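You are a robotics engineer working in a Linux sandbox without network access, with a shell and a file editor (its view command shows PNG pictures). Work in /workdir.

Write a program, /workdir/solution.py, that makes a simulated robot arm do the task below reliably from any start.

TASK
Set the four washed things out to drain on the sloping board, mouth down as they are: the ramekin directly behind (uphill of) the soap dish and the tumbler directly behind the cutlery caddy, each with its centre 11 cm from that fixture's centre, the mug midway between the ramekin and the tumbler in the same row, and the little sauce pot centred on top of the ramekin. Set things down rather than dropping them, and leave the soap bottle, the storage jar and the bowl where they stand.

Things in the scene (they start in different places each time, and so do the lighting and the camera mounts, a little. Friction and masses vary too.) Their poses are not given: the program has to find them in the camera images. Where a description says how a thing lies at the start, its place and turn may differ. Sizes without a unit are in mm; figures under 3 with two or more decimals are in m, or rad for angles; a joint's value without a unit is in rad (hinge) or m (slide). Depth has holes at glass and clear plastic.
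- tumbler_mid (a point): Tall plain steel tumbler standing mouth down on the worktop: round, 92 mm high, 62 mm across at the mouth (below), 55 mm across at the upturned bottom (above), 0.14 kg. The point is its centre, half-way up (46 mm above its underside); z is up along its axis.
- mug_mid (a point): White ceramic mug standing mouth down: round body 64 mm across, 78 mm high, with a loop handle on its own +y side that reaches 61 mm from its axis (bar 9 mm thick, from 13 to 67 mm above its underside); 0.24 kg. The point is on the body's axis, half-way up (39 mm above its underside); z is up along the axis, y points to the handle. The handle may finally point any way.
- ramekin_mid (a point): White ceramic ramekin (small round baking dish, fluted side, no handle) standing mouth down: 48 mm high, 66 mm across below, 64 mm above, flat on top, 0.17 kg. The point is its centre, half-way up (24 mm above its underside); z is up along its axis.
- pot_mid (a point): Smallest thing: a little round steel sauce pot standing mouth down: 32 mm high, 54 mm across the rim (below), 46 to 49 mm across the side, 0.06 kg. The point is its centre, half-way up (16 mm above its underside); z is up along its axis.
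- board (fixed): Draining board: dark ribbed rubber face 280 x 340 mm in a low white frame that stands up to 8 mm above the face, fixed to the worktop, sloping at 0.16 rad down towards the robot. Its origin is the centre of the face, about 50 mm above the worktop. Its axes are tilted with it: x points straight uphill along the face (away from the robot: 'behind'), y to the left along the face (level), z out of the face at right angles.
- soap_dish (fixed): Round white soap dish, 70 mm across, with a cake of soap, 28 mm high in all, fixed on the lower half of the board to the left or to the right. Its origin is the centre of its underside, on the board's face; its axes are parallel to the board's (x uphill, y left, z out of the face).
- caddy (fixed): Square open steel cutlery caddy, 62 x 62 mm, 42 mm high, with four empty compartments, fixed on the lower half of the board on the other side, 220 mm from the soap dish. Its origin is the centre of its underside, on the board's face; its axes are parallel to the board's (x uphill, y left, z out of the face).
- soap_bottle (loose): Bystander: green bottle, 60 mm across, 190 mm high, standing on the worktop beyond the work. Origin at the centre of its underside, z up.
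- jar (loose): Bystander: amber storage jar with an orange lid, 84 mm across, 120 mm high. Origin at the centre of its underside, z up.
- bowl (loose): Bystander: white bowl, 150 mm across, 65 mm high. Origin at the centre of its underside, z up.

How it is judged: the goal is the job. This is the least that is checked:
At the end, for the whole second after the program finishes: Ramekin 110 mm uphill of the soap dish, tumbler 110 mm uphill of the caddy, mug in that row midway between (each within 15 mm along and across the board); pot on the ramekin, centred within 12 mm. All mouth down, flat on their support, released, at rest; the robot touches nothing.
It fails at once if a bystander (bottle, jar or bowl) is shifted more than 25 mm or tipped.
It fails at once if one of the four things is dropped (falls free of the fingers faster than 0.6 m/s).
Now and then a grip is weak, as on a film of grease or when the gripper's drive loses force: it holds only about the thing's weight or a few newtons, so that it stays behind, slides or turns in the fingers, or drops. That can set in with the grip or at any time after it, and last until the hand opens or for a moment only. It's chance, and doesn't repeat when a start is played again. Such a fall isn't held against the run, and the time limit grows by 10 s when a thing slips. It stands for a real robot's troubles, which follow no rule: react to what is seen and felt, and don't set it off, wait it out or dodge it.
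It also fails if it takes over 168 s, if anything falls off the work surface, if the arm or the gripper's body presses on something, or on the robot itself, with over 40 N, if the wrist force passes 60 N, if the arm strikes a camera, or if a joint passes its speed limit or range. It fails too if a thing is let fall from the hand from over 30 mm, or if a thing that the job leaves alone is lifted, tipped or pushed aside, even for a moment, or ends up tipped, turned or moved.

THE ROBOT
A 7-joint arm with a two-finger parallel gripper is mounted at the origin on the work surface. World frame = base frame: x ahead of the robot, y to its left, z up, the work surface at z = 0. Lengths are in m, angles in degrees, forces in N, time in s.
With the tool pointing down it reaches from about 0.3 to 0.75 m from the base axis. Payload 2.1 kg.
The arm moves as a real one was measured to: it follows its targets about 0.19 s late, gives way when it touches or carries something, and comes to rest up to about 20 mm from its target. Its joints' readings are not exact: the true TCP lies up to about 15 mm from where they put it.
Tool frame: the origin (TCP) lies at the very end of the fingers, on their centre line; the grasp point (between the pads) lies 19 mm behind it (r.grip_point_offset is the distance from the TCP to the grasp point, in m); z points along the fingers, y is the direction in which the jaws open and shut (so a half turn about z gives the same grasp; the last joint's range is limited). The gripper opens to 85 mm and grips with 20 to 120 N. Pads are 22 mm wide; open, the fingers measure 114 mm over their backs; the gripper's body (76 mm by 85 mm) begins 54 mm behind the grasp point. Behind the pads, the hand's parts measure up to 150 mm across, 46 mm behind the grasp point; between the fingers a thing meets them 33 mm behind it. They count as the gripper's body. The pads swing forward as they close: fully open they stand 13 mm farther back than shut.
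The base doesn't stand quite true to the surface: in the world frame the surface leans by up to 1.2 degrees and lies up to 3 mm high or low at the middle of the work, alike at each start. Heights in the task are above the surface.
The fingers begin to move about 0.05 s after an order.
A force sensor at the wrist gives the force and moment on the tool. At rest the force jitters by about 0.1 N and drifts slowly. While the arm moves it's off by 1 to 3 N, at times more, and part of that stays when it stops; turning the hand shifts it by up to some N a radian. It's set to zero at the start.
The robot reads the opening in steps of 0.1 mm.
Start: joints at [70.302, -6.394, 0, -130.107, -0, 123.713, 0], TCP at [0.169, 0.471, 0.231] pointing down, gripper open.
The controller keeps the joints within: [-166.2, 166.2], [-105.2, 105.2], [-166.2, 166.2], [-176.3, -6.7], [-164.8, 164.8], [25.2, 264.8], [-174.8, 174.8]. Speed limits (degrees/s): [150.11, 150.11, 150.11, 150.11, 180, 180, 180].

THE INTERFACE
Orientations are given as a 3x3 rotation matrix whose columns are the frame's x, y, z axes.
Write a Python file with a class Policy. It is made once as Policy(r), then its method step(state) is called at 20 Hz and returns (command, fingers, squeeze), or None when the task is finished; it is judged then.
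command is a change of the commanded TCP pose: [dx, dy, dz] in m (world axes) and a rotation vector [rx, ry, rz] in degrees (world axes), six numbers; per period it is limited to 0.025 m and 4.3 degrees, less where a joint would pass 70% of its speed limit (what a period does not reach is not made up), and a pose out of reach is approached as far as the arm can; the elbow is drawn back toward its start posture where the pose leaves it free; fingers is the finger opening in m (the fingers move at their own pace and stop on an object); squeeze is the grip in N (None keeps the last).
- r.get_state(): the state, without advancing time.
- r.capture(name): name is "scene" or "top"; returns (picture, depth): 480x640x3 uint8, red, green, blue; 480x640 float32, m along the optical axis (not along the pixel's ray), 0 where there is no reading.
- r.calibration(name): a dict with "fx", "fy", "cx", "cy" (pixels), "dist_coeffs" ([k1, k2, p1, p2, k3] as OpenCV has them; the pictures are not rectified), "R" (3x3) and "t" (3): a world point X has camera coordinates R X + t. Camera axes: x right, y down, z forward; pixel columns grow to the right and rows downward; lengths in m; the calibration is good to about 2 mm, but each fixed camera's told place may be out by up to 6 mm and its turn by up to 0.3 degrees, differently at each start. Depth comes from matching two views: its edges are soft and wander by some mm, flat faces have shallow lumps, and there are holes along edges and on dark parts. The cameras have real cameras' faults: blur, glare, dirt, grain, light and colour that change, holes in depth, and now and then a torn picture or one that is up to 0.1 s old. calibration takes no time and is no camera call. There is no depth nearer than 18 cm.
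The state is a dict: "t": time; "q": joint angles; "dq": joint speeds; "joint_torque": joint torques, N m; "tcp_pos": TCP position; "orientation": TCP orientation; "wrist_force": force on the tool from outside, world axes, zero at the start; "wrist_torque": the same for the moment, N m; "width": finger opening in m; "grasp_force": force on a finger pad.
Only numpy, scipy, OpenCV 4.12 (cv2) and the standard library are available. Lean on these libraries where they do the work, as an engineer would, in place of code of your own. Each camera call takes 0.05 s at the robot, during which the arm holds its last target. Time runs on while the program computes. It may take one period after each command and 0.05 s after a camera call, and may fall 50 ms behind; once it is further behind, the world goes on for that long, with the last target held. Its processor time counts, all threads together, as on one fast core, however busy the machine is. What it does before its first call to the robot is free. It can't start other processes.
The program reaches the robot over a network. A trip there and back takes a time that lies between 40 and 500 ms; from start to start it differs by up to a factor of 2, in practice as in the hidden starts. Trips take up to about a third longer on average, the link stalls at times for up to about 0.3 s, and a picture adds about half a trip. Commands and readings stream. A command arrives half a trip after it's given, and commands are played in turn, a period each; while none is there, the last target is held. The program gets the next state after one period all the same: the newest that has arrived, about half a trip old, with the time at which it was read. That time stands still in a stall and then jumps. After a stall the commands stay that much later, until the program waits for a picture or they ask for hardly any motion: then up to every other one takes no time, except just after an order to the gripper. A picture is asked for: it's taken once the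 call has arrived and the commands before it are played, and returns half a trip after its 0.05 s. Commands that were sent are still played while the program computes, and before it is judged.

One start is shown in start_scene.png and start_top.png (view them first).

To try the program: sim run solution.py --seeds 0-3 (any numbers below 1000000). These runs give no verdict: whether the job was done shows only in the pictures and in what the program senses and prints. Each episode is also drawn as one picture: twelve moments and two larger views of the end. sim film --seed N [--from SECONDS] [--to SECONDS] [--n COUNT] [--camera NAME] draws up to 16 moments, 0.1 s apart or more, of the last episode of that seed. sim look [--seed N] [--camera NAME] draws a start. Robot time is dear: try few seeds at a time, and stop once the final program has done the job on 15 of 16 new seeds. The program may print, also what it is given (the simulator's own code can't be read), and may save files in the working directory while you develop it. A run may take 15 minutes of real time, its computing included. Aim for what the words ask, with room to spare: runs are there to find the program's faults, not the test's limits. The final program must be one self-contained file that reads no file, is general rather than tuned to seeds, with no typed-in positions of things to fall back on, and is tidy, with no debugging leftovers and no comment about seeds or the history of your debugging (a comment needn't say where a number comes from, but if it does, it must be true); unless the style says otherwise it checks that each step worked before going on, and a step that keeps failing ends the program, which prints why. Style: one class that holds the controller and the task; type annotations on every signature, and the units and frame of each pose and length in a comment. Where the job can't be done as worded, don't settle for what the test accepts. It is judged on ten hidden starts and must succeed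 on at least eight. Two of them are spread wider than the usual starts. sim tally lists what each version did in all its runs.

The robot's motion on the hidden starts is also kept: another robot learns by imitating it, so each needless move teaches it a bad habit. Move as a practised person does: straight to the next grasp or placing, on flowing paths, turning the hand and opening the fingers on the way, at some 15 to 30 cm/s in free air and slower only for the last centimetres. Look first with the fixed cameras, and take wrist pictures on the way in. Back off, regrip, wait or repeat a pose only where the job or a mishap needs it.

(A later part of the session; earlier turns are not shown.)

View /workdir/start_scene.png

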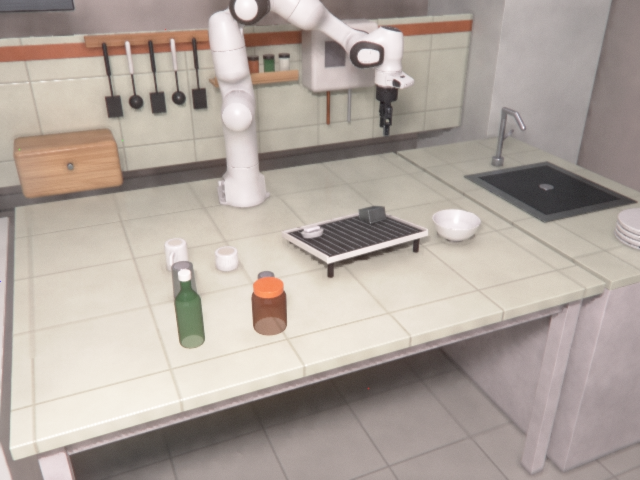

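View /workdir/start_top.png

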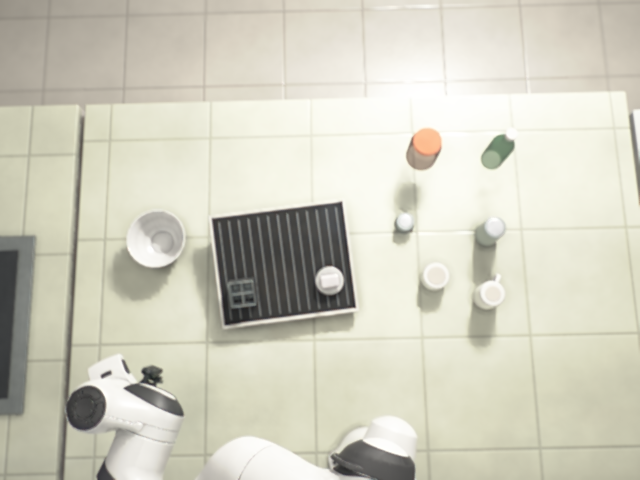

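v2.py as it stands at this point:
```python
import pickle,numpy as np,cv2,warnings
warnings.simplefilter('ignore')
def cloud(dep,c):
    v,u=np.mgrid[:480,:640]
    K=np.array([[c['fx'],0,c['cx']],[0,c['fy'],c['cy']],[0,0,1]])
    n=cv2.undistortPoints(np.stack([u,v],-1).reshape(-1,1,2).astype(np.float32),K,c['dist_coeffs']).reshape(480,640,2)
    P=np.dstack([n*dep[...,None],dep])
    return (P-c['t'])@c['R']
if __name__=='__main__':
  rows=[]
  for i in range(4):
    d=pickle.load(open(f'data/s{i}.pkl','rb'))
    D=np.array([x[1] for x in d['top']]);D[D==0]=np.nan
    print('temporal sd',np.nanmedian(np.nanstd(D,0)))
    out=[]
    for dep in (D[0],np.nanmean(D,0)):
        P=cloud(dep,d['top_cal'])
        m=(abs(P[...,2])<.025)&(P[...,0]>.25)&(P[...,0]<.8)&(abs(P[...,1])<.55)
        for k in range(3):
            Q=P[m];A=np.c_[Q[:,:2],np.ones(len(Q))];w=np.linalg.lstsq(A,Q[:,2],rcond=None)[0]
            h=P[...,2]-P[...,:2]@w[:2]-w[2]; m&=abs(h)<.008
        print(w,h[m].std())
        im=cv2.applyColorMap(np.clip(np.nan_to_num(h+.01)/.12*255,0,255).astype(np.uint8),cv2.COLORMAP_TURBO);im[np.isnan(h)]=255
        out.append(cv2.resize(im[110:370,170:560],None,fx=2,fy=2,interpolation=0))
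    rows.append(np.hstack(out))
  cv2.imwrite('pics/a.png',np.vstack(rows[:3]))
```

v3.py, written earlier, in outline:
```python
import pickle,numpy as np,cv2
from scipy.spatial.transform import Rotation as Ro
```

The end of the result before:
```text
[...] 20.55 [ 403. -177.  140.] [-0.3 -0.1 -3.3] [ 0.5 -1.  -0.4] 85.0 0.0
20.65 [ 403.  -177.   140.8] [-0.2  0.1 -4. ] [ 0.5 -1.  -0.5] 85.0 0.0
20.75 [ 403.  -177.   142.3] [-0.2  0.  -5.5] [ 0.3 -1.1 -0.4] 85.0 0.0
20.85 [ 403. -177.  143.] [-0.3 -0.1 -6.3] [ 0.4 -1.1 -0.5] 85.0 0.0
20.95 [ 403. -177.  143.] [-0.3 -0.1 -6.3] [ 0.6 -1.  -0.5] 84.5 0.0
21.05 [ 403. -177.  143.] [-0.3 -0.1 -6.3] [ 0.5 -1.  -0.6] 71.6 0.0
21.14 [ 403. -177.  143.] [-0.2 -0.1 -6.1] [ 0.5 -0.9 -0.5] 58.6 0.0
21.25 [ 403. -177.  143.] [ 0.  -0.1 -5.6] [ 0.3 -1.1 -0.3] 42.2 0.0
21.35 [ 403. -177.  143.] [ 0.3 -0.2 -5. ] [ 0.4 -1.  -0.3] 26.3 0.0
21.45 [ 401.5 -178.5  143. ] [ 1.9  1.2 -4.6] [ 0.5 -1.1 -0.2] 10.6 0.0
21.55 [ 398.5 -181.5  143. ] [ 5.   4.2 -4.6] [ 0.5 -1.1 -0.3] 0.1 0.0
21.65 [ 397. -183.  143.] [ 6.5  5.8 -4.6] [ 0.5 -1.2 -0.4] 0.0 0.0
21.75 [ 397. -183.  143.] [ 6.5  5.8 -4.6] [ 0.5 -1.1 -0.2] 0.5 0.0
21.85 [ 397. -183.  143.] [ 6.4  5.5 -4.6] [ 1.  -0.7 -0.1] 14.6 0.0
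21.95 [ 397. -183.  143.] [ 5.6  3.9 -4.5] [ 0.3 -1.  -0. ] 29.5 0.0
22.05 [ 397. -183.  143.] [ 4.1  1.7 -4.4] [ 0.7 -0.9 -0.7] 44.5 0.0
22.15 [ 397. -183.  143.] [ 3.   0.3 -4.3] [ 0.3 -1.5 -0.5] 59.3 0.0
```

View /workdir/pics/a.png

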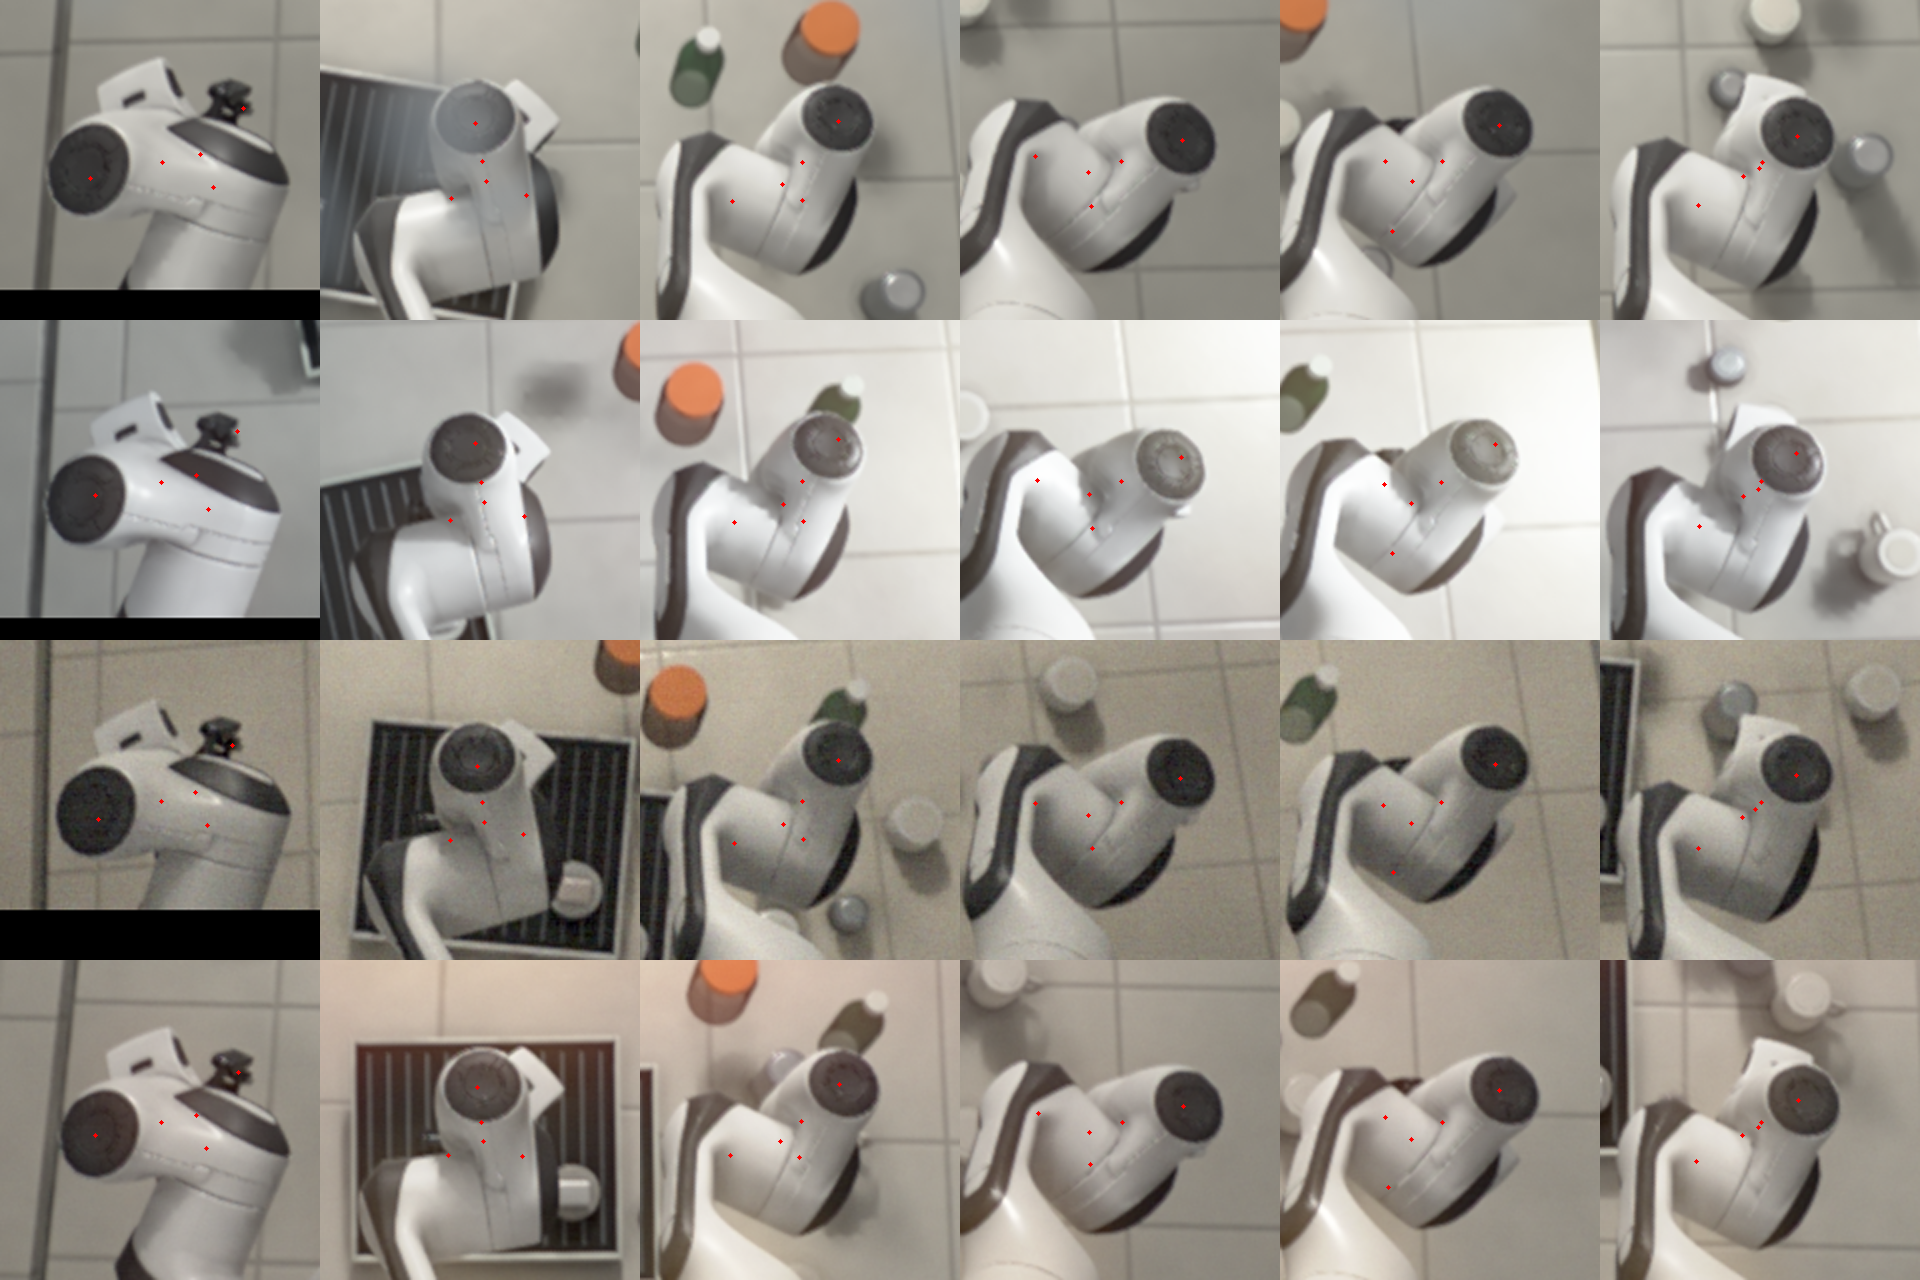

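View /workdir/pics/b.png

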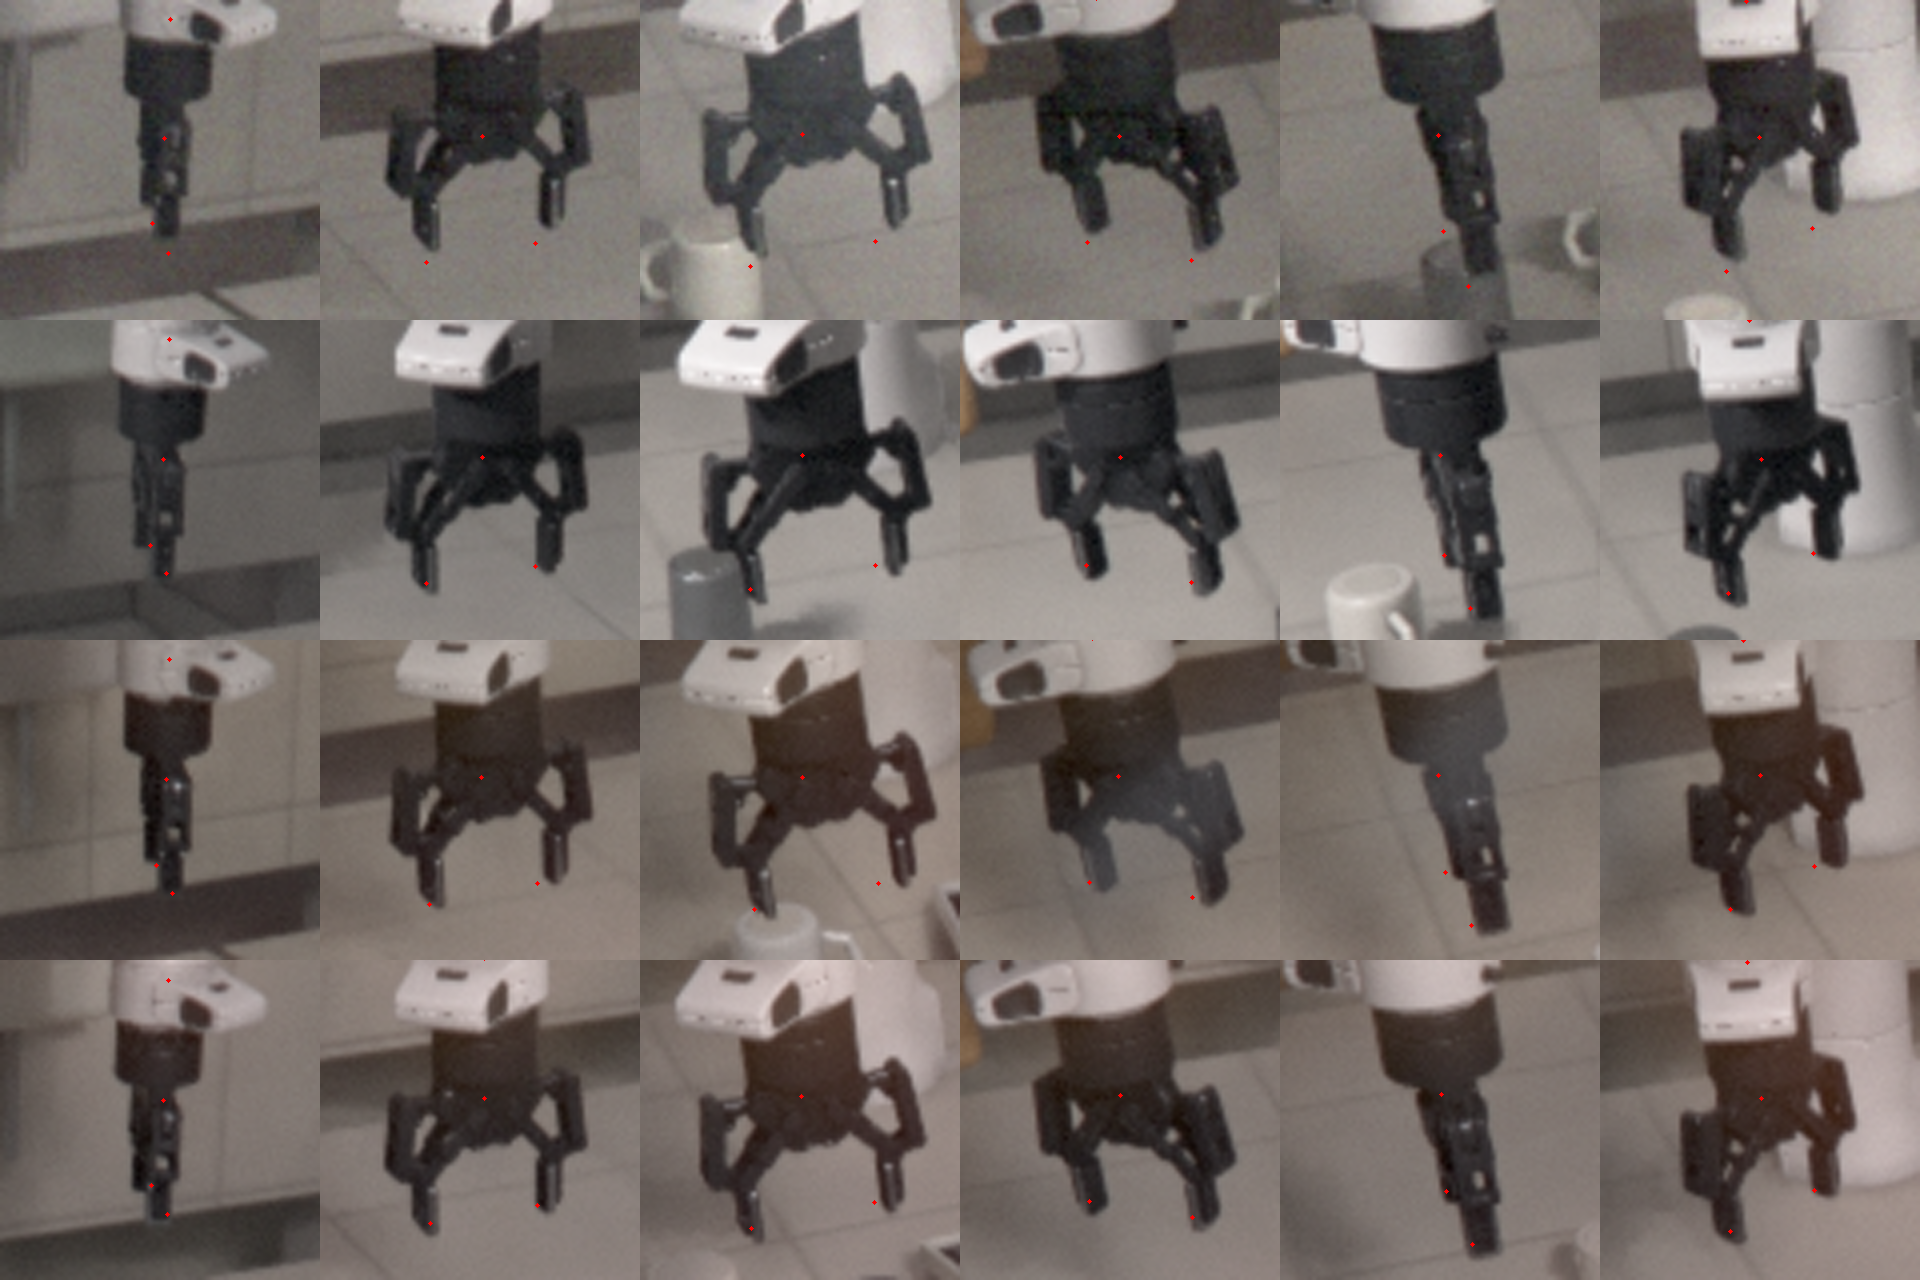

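```bash
cd /workdir; cat > v4.py <<'E'
import pickle,numpy as np,cv2
from v2 import cloud
from v3 import proj
rows=[];rows2=[]
prof=[]
for i in range(4):
    d=pickle.load(open(f'd2/s{i}.pkl','rb'));row=[];row2=[]
    for sh in d['shots']:
        st=sh['st'];p=st['tcp_pos'];R=st['orientation']
        g=np.arange(-75,75,.5)/1e3;X,Y=np.meshgrid(g,g)
        W=p+np.dstack([X,Y,0*X-.35])@R.T
        uv=proj(W,d['cal']['top']).reshape(300,300,2).astype(np.float32)
        row.append(cv2.remap(sh['top'][0][...,::-1],uv,None,cv2.INTER_CUBIC))
        L=(cloud(sh['top'][1],d['cal']['top'])-p)@R
        r=np.hypot(L[...,0],L[...,1]);ok=(sh['top'][1]>0)&(L[...,2]<-.3)
        print(i,[ (round(1e3*float(np.median(L[...,2][m]))) if (m:=ok&(r>a)&(r<a+.01)).any() else None) for a in np.arange(0,.05,.01)],(ok&(r<.025)).sum())
        c=d['cal']['scene'];cc=proj(p-R[:,2]*.12,c)[0].astype(int);z0=(c['R']@(p-R[:,2]*.12)+c['t'])[2]
        D=sh['scene'][1][cc[1]-50:cc[1]+50,cc[0]-50:cc[0]+50]
        im=cv2.applyColorMap(np.clip((D-z0+.12)/.24*255,0,255).astype(np.uint8),cv2.COLORMAP_TURBO);im[D==0]=255
        row2.append(cv2.resize(im,None,fx=3,fy=3,interpolation=0))
    rows.append(np.hstack(row));rows2.append(np.hstack(row2))
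cv2.imwrite('pics/a.png',np.vstack(rows));cv2.imwrite('pics/b.png',np.vstack(rows2))
E
python3 v4.py
```

View /workdir/pics/a.png

View /workdir/pics/b.png

```text
0 [-355, -356, -355, -350, -339] 825
0 [-356, -355, -354, -348, -338] 633
0 [-354, -354, -354, -348, -334] 513
0 [-353, -354, -354, -349, -334] 539
0 [-350, -350, -352, -349, -334] 519
0 [-354, -354, -353, -344, -339] 575
1 [-351, -352, -351, -344, -337] 796
1 [-349, -349, -350, -349, -339] 567
1 [-344, -345, -346, -348, -343] 422
1 [-345, -345, -347, -348, -342] 415
1 [-347, -346, -348, -348, -341] 406
1 [-346, -346, -349, -350, -344] 481
2 [-354, -354, -353, -351, -341] 768
2 [-356, -355, -353, -347, -337] 611
2 [-356, -355, -354, -347, -333] 489
2 [-353, -352, -351, -348, -331] 500
2 [-353, -353, -352, -347, -333] 503
2 [-353, -354, -353, -345, -329] 552
3 [-356, -357, -357, -355, -348] 710
3 [-359, -359, -358, -353, -346] 596
3 [-360, -360, -359, -352, -339] 506
3 [-362, -361, -362, -355, -336] 554
3 [-359, -359, -359, -354, -346] 512
3 [-360, -361, -360, -348, -345] 573
```

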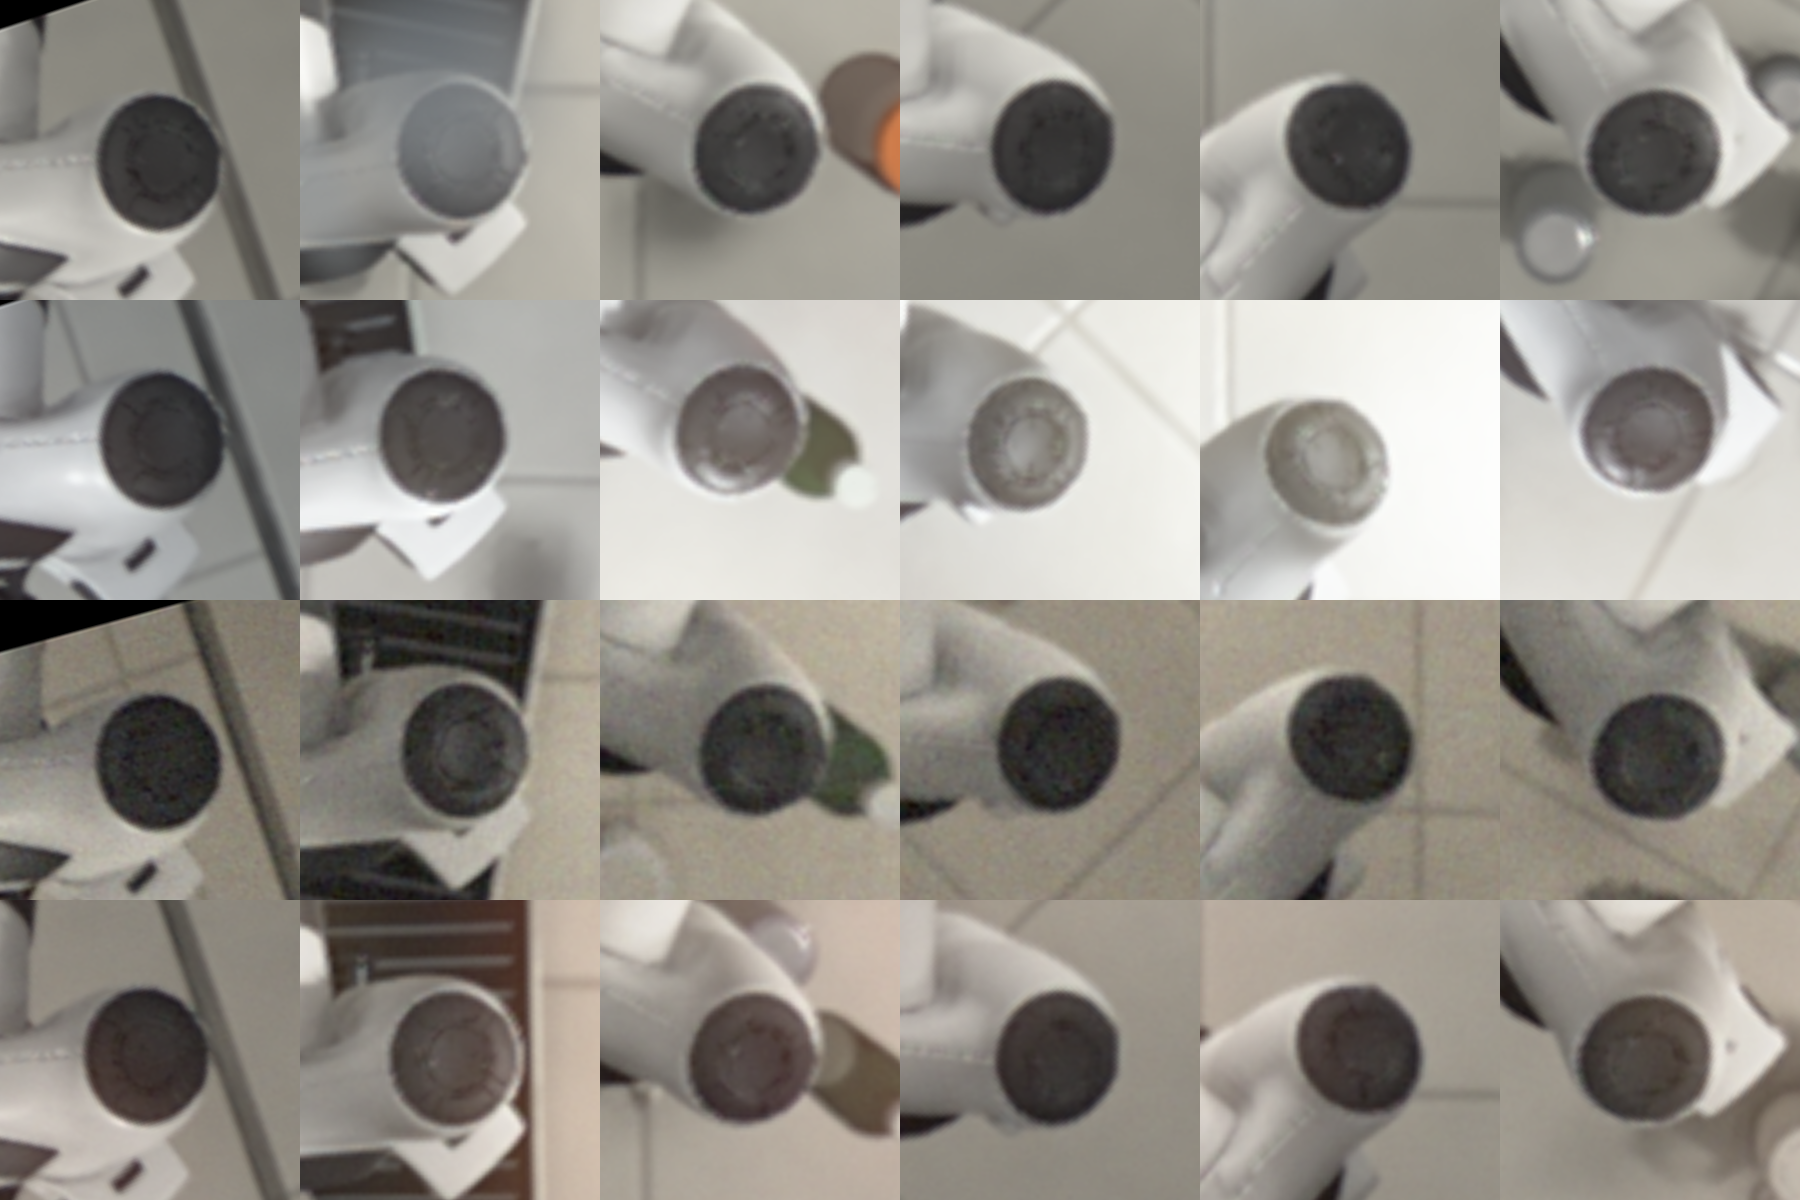

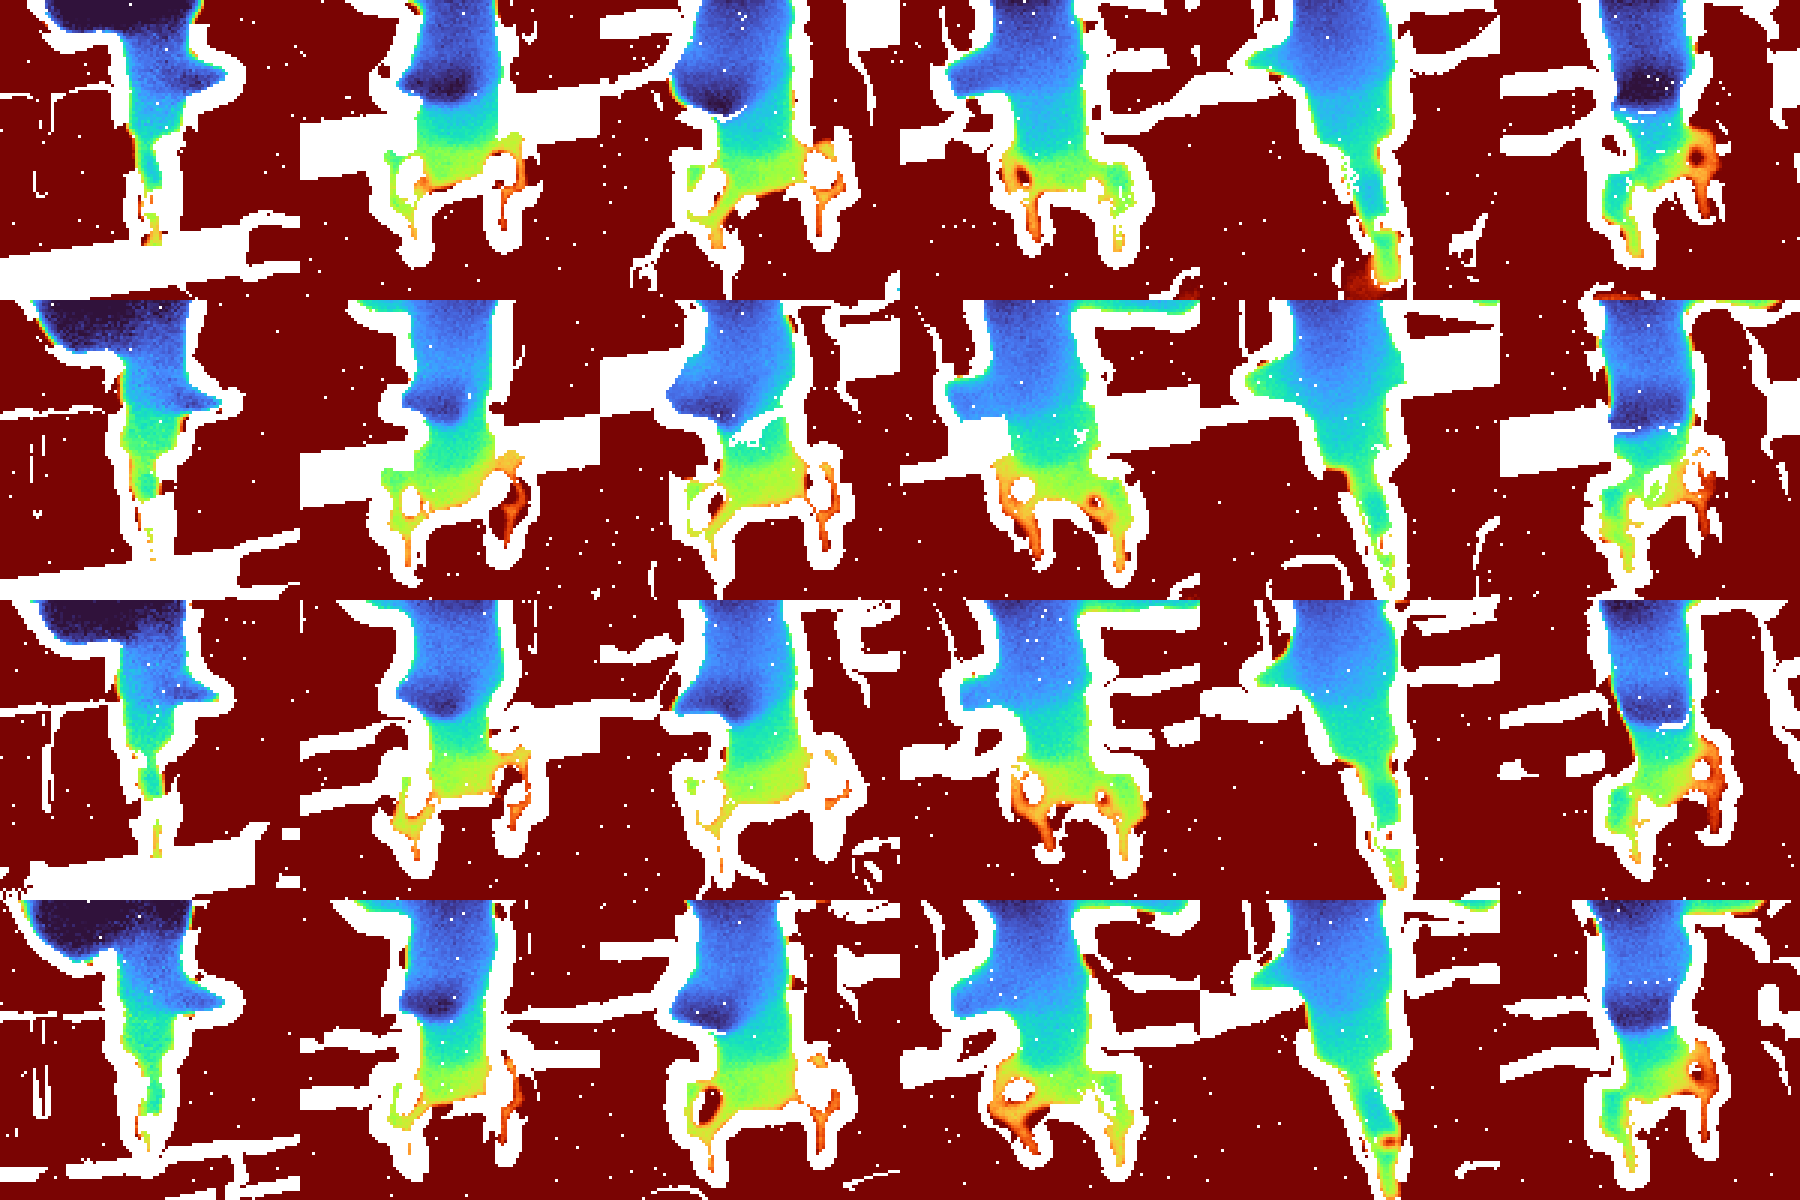

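```bash
cd /workdir; cat > v5.py <<'E'
import pickle,numpy as np,cv2
from scipy import ndimage as ni
from v2 import cloud
from v3 import proj
np.set_printoptions(precision=3)
rows=[];B=[]
for i in range(8):
    d=pickle.load(open(f'data/s{i}.pkl','rb'));c=d['top_cal']
    D=np.array([x[1] for x in d['top'][:3]]);D[D==0]=np.nan
    rgb=np.median([x[0] for x in d['top'][:3]],0).astype(np.uint8)[...,::-1]
    P=cloud(np.nanmedian(D,0),c)
    roi=(P[...,0]>.2)&(P[...,0]<.85)&(P[...,1]<.42)&(P[...,1]>-.6)
    m=(abs(P[...,2])<.025)&roi
    for k in range(3):
        Q=P[m];A=np.c_[Q[:,:2],np.ones(len(Q))];w=np.linalg.lstsq(A,Q[:,2],rcond=None)[0]
        h=P[...,2]-P[...,:2]@w[:2]-w[2]; m&=abs(h)<.008
    print(i,w*1e3,(w@[.5,-.1,1])*1e3)
    lab,n=ni.label((h>.015)&roi);row=[]
    for k in range(1,n+1):
        m=lab==k
        if m.sum()<100: continue
        t=np.percentile(h[m],80)
        if m.sum()>8000 and t<.1:
            mm=ni.binary_erosion(m,iterations=6)
            for _ in range(4):
                Q=P[mm];A=np.c_[Q[:,:2],np.ones(len(Q))];b=np.linalg.lstsq(A,Q[:,2],rcond=None)[0]
                hb=P[...,2]-P[...,:2]@b[:2]-b[2]; mm&=abs(hb)<.008
            rc=cv2.minAreaRect(P[m][:,:2].astype(np.float32));a=np.radians((rc[2]+45)%90-45)
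            print('   board',np.array(rc[0]),np.array(rc[1]),np.degrees(a),'slope',np.hypot(*(b-w)[:2]),np.degrees(np.arctan2((b-w)[1],(b-w)[0])),'h',(b-w)@[*rc[0],1])
            X,Y=np.mgrid[160:-160:-1,190:-190:-1]/1e3
            x=rc[0][0]+X*np.cos(a)-Y*np.sin(a);y=rc[0][1]+X*np.sin(a)+Y*np.cos(a)
            uv=proj(np.dstack([x,y,b[0]*x+b[1]*y+b[2]]),c).reshape(320,380,2).astype(np.float32)
            B.append(cv2.remap(rgb,uv,None,cv2.INTER_CUBIC));continue
        if t>.105 or m.sum()>1200: continue
        top=m&(h>t-.008);p=P[top].mean(0)
        if p[1]>.2: continue
        print('   ',p,round(t,4),m.sum(),top.sum())
        X,Y=np.mgrid[75:-75:-.625,75:-75:-.625]/1e3
        uv=proj(p+np.dstack([X,Y,0*X]),c).reshape(240,240,2).astype(np.float32)
        im=cv2.normalize(cv2.remap(rgb,uv,None,cv2.INTER_CUBIC),None,0,255,cv2.NORM_MINMAX);cv2.circle(im,(120,120),2,(0,0,255),-1)
        row.append((t,im))
    rows.append(np.hstack([x[1] for x in sorted(row,key=lambda x:x[0])][:4]+[np.zeros((240,240,3),np.uint8)]*(4-len(row))))
cv2.imwrite('pics/a.png',np.vstack([np.hstack(rows[i:i+2]) for i in range(0,8,2)]))
cv2.imwrite('pics/b.png',np.vstack([np.hstack(B[i:i+4]) for i in range(0,8,4)]))
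E
python3 v5.py
```

View /workdir/pics/a.png

View /workdir/pics/b.png

```text
0 [-14.401  -4.701   9.396] 2.6651372243119256
   board [0.544 0.225] [0.376 0.315] -11.511985778808594 slope 0.1441219641210511 -12.0374410347409 h 0.05162121559279908
    [ 0.637 -0.272  0.048] 0.0476 704 456
    [ 0.545 -0.214  0.034] 0.0337 252 172
    [ 0.438 -0.364  0.096] 0.0918 732 304
    [ 0.374 -0.226  0.083] 0.0788 816 396
1 [-16.323  -1.16    5.62 ] -2.4253818461998113
    [ 0.605 -0.215  0.027] 0.0324 275 184
   board [0.449 0.276] [0.313 0.347] 10.089381217956543 slope 0.1537651959545823 11.255539280613878 h 0.050417944282358566
    [ 0.513 -0.259  0.044] 0.0483 637 411
    [ 0.346 -0.398  0.079] 0.0787 840 349
    [ 0.364 -0.213  0.09 ] 0.0911 667 286
2 [-10.286  -5.495   5.575] 0.9817453174263708
   board [0.533 0.085] [0.376 0.313] -9.030891418457031 slope 0.15169837139679293 -8.582930451662822 h 0.05307510765720794
    [ 0.579 -0.418  0.047] 0.0468 582 353
    [ 0.566 -0.221  0.091] 0.0907 725 308
    [ 0.469 -0.321  0.033] 0.032 249 168
    [ 0.443 -0.204  0.077] 0.0751 732 351
3 [-14.363  -9.551  16.806] 10.580032653324727
    [ 0.668 -0.237  0.101] 0.0921 662 280
   board [0.539 0.098] [0.314 0.377] 2.1042609214782715 slope 0.15179227844364823 4.083283210038737 h 0.0513398406632172
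    [ 0.595 -0.296  0.087] 0.0768 790 346
    [ 0.45  -0.132  0.042] 0.0328 264 177
    [ 0.393 -0.251  0.056] 0.0446 599 402
4 [-15.972  -6.397   7.861] 0.5147547734874729
   board [0.517 0.151] [0.373 0.316] -9.650947570800781 slope 0.1529655676880585 -11.251412827869956 h 0.05235479753323835
    [ 0.667 -0.106  0.075] 0.0778 731 315
    [ 0.587 -0.267  0.046] 0.0475 586 358
    [ 0.377 -0.289  0.093] 0.0894 702 279
    [ 0.326 -0.403  0.034] 0.0305 297 215
5 [-14.471  -5.722   6.943] 0.2797919593065523
   board [0.574 0.176] [0.375 0.315] -4.787361145019531 slope 0.15061219876736542 -6.139327344629865 h 0.05221711750329853
    [ 0.588 -0.346  0.077] 0.0772 727 290
    [ 0.576 -0.19   0.045] 0.0467 569 346
    [ 0.435 -0.336  0.093] 0.0911 710 280
    [ 0.452 -0.187  0.035] 0.0359 297 183
6 [-13.369 -10.351  13.622] 7.972488855348237
   board [0.58  0.215] [0.374 0.311] -2.750946044921875 slope 0.15981583163259158 -3.692703436670012 h 0.05162576679494527
    [ 0.613 -0.102  0.084] 0.078 757 337
    [ 0.554 -0.271  0.057] 0.0491 620 384
    [ 0.458 -0.254  0.101] 0.0918 678 301
    [ 0.35  -0.414  0.043] 0.0323 288 209
7 [-10.296  -6.207   9.014] 4.486002384485327
   board [0.589 0.218] [0.374 0.314] -5.7393951416015625 slope 0.1525936105057622 -5.207312979315183 h 0.05229169092981596
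    [ 0.669 -0.235  0.034] 0.0326 246 175
    [ 0.573 -0.295  0.081] 0.077 750 345
    [ 0.464 -0.305  0.054] 0.049 609 359
    [ 0.365 -0.355  0.096] 0.0894 730 308
```

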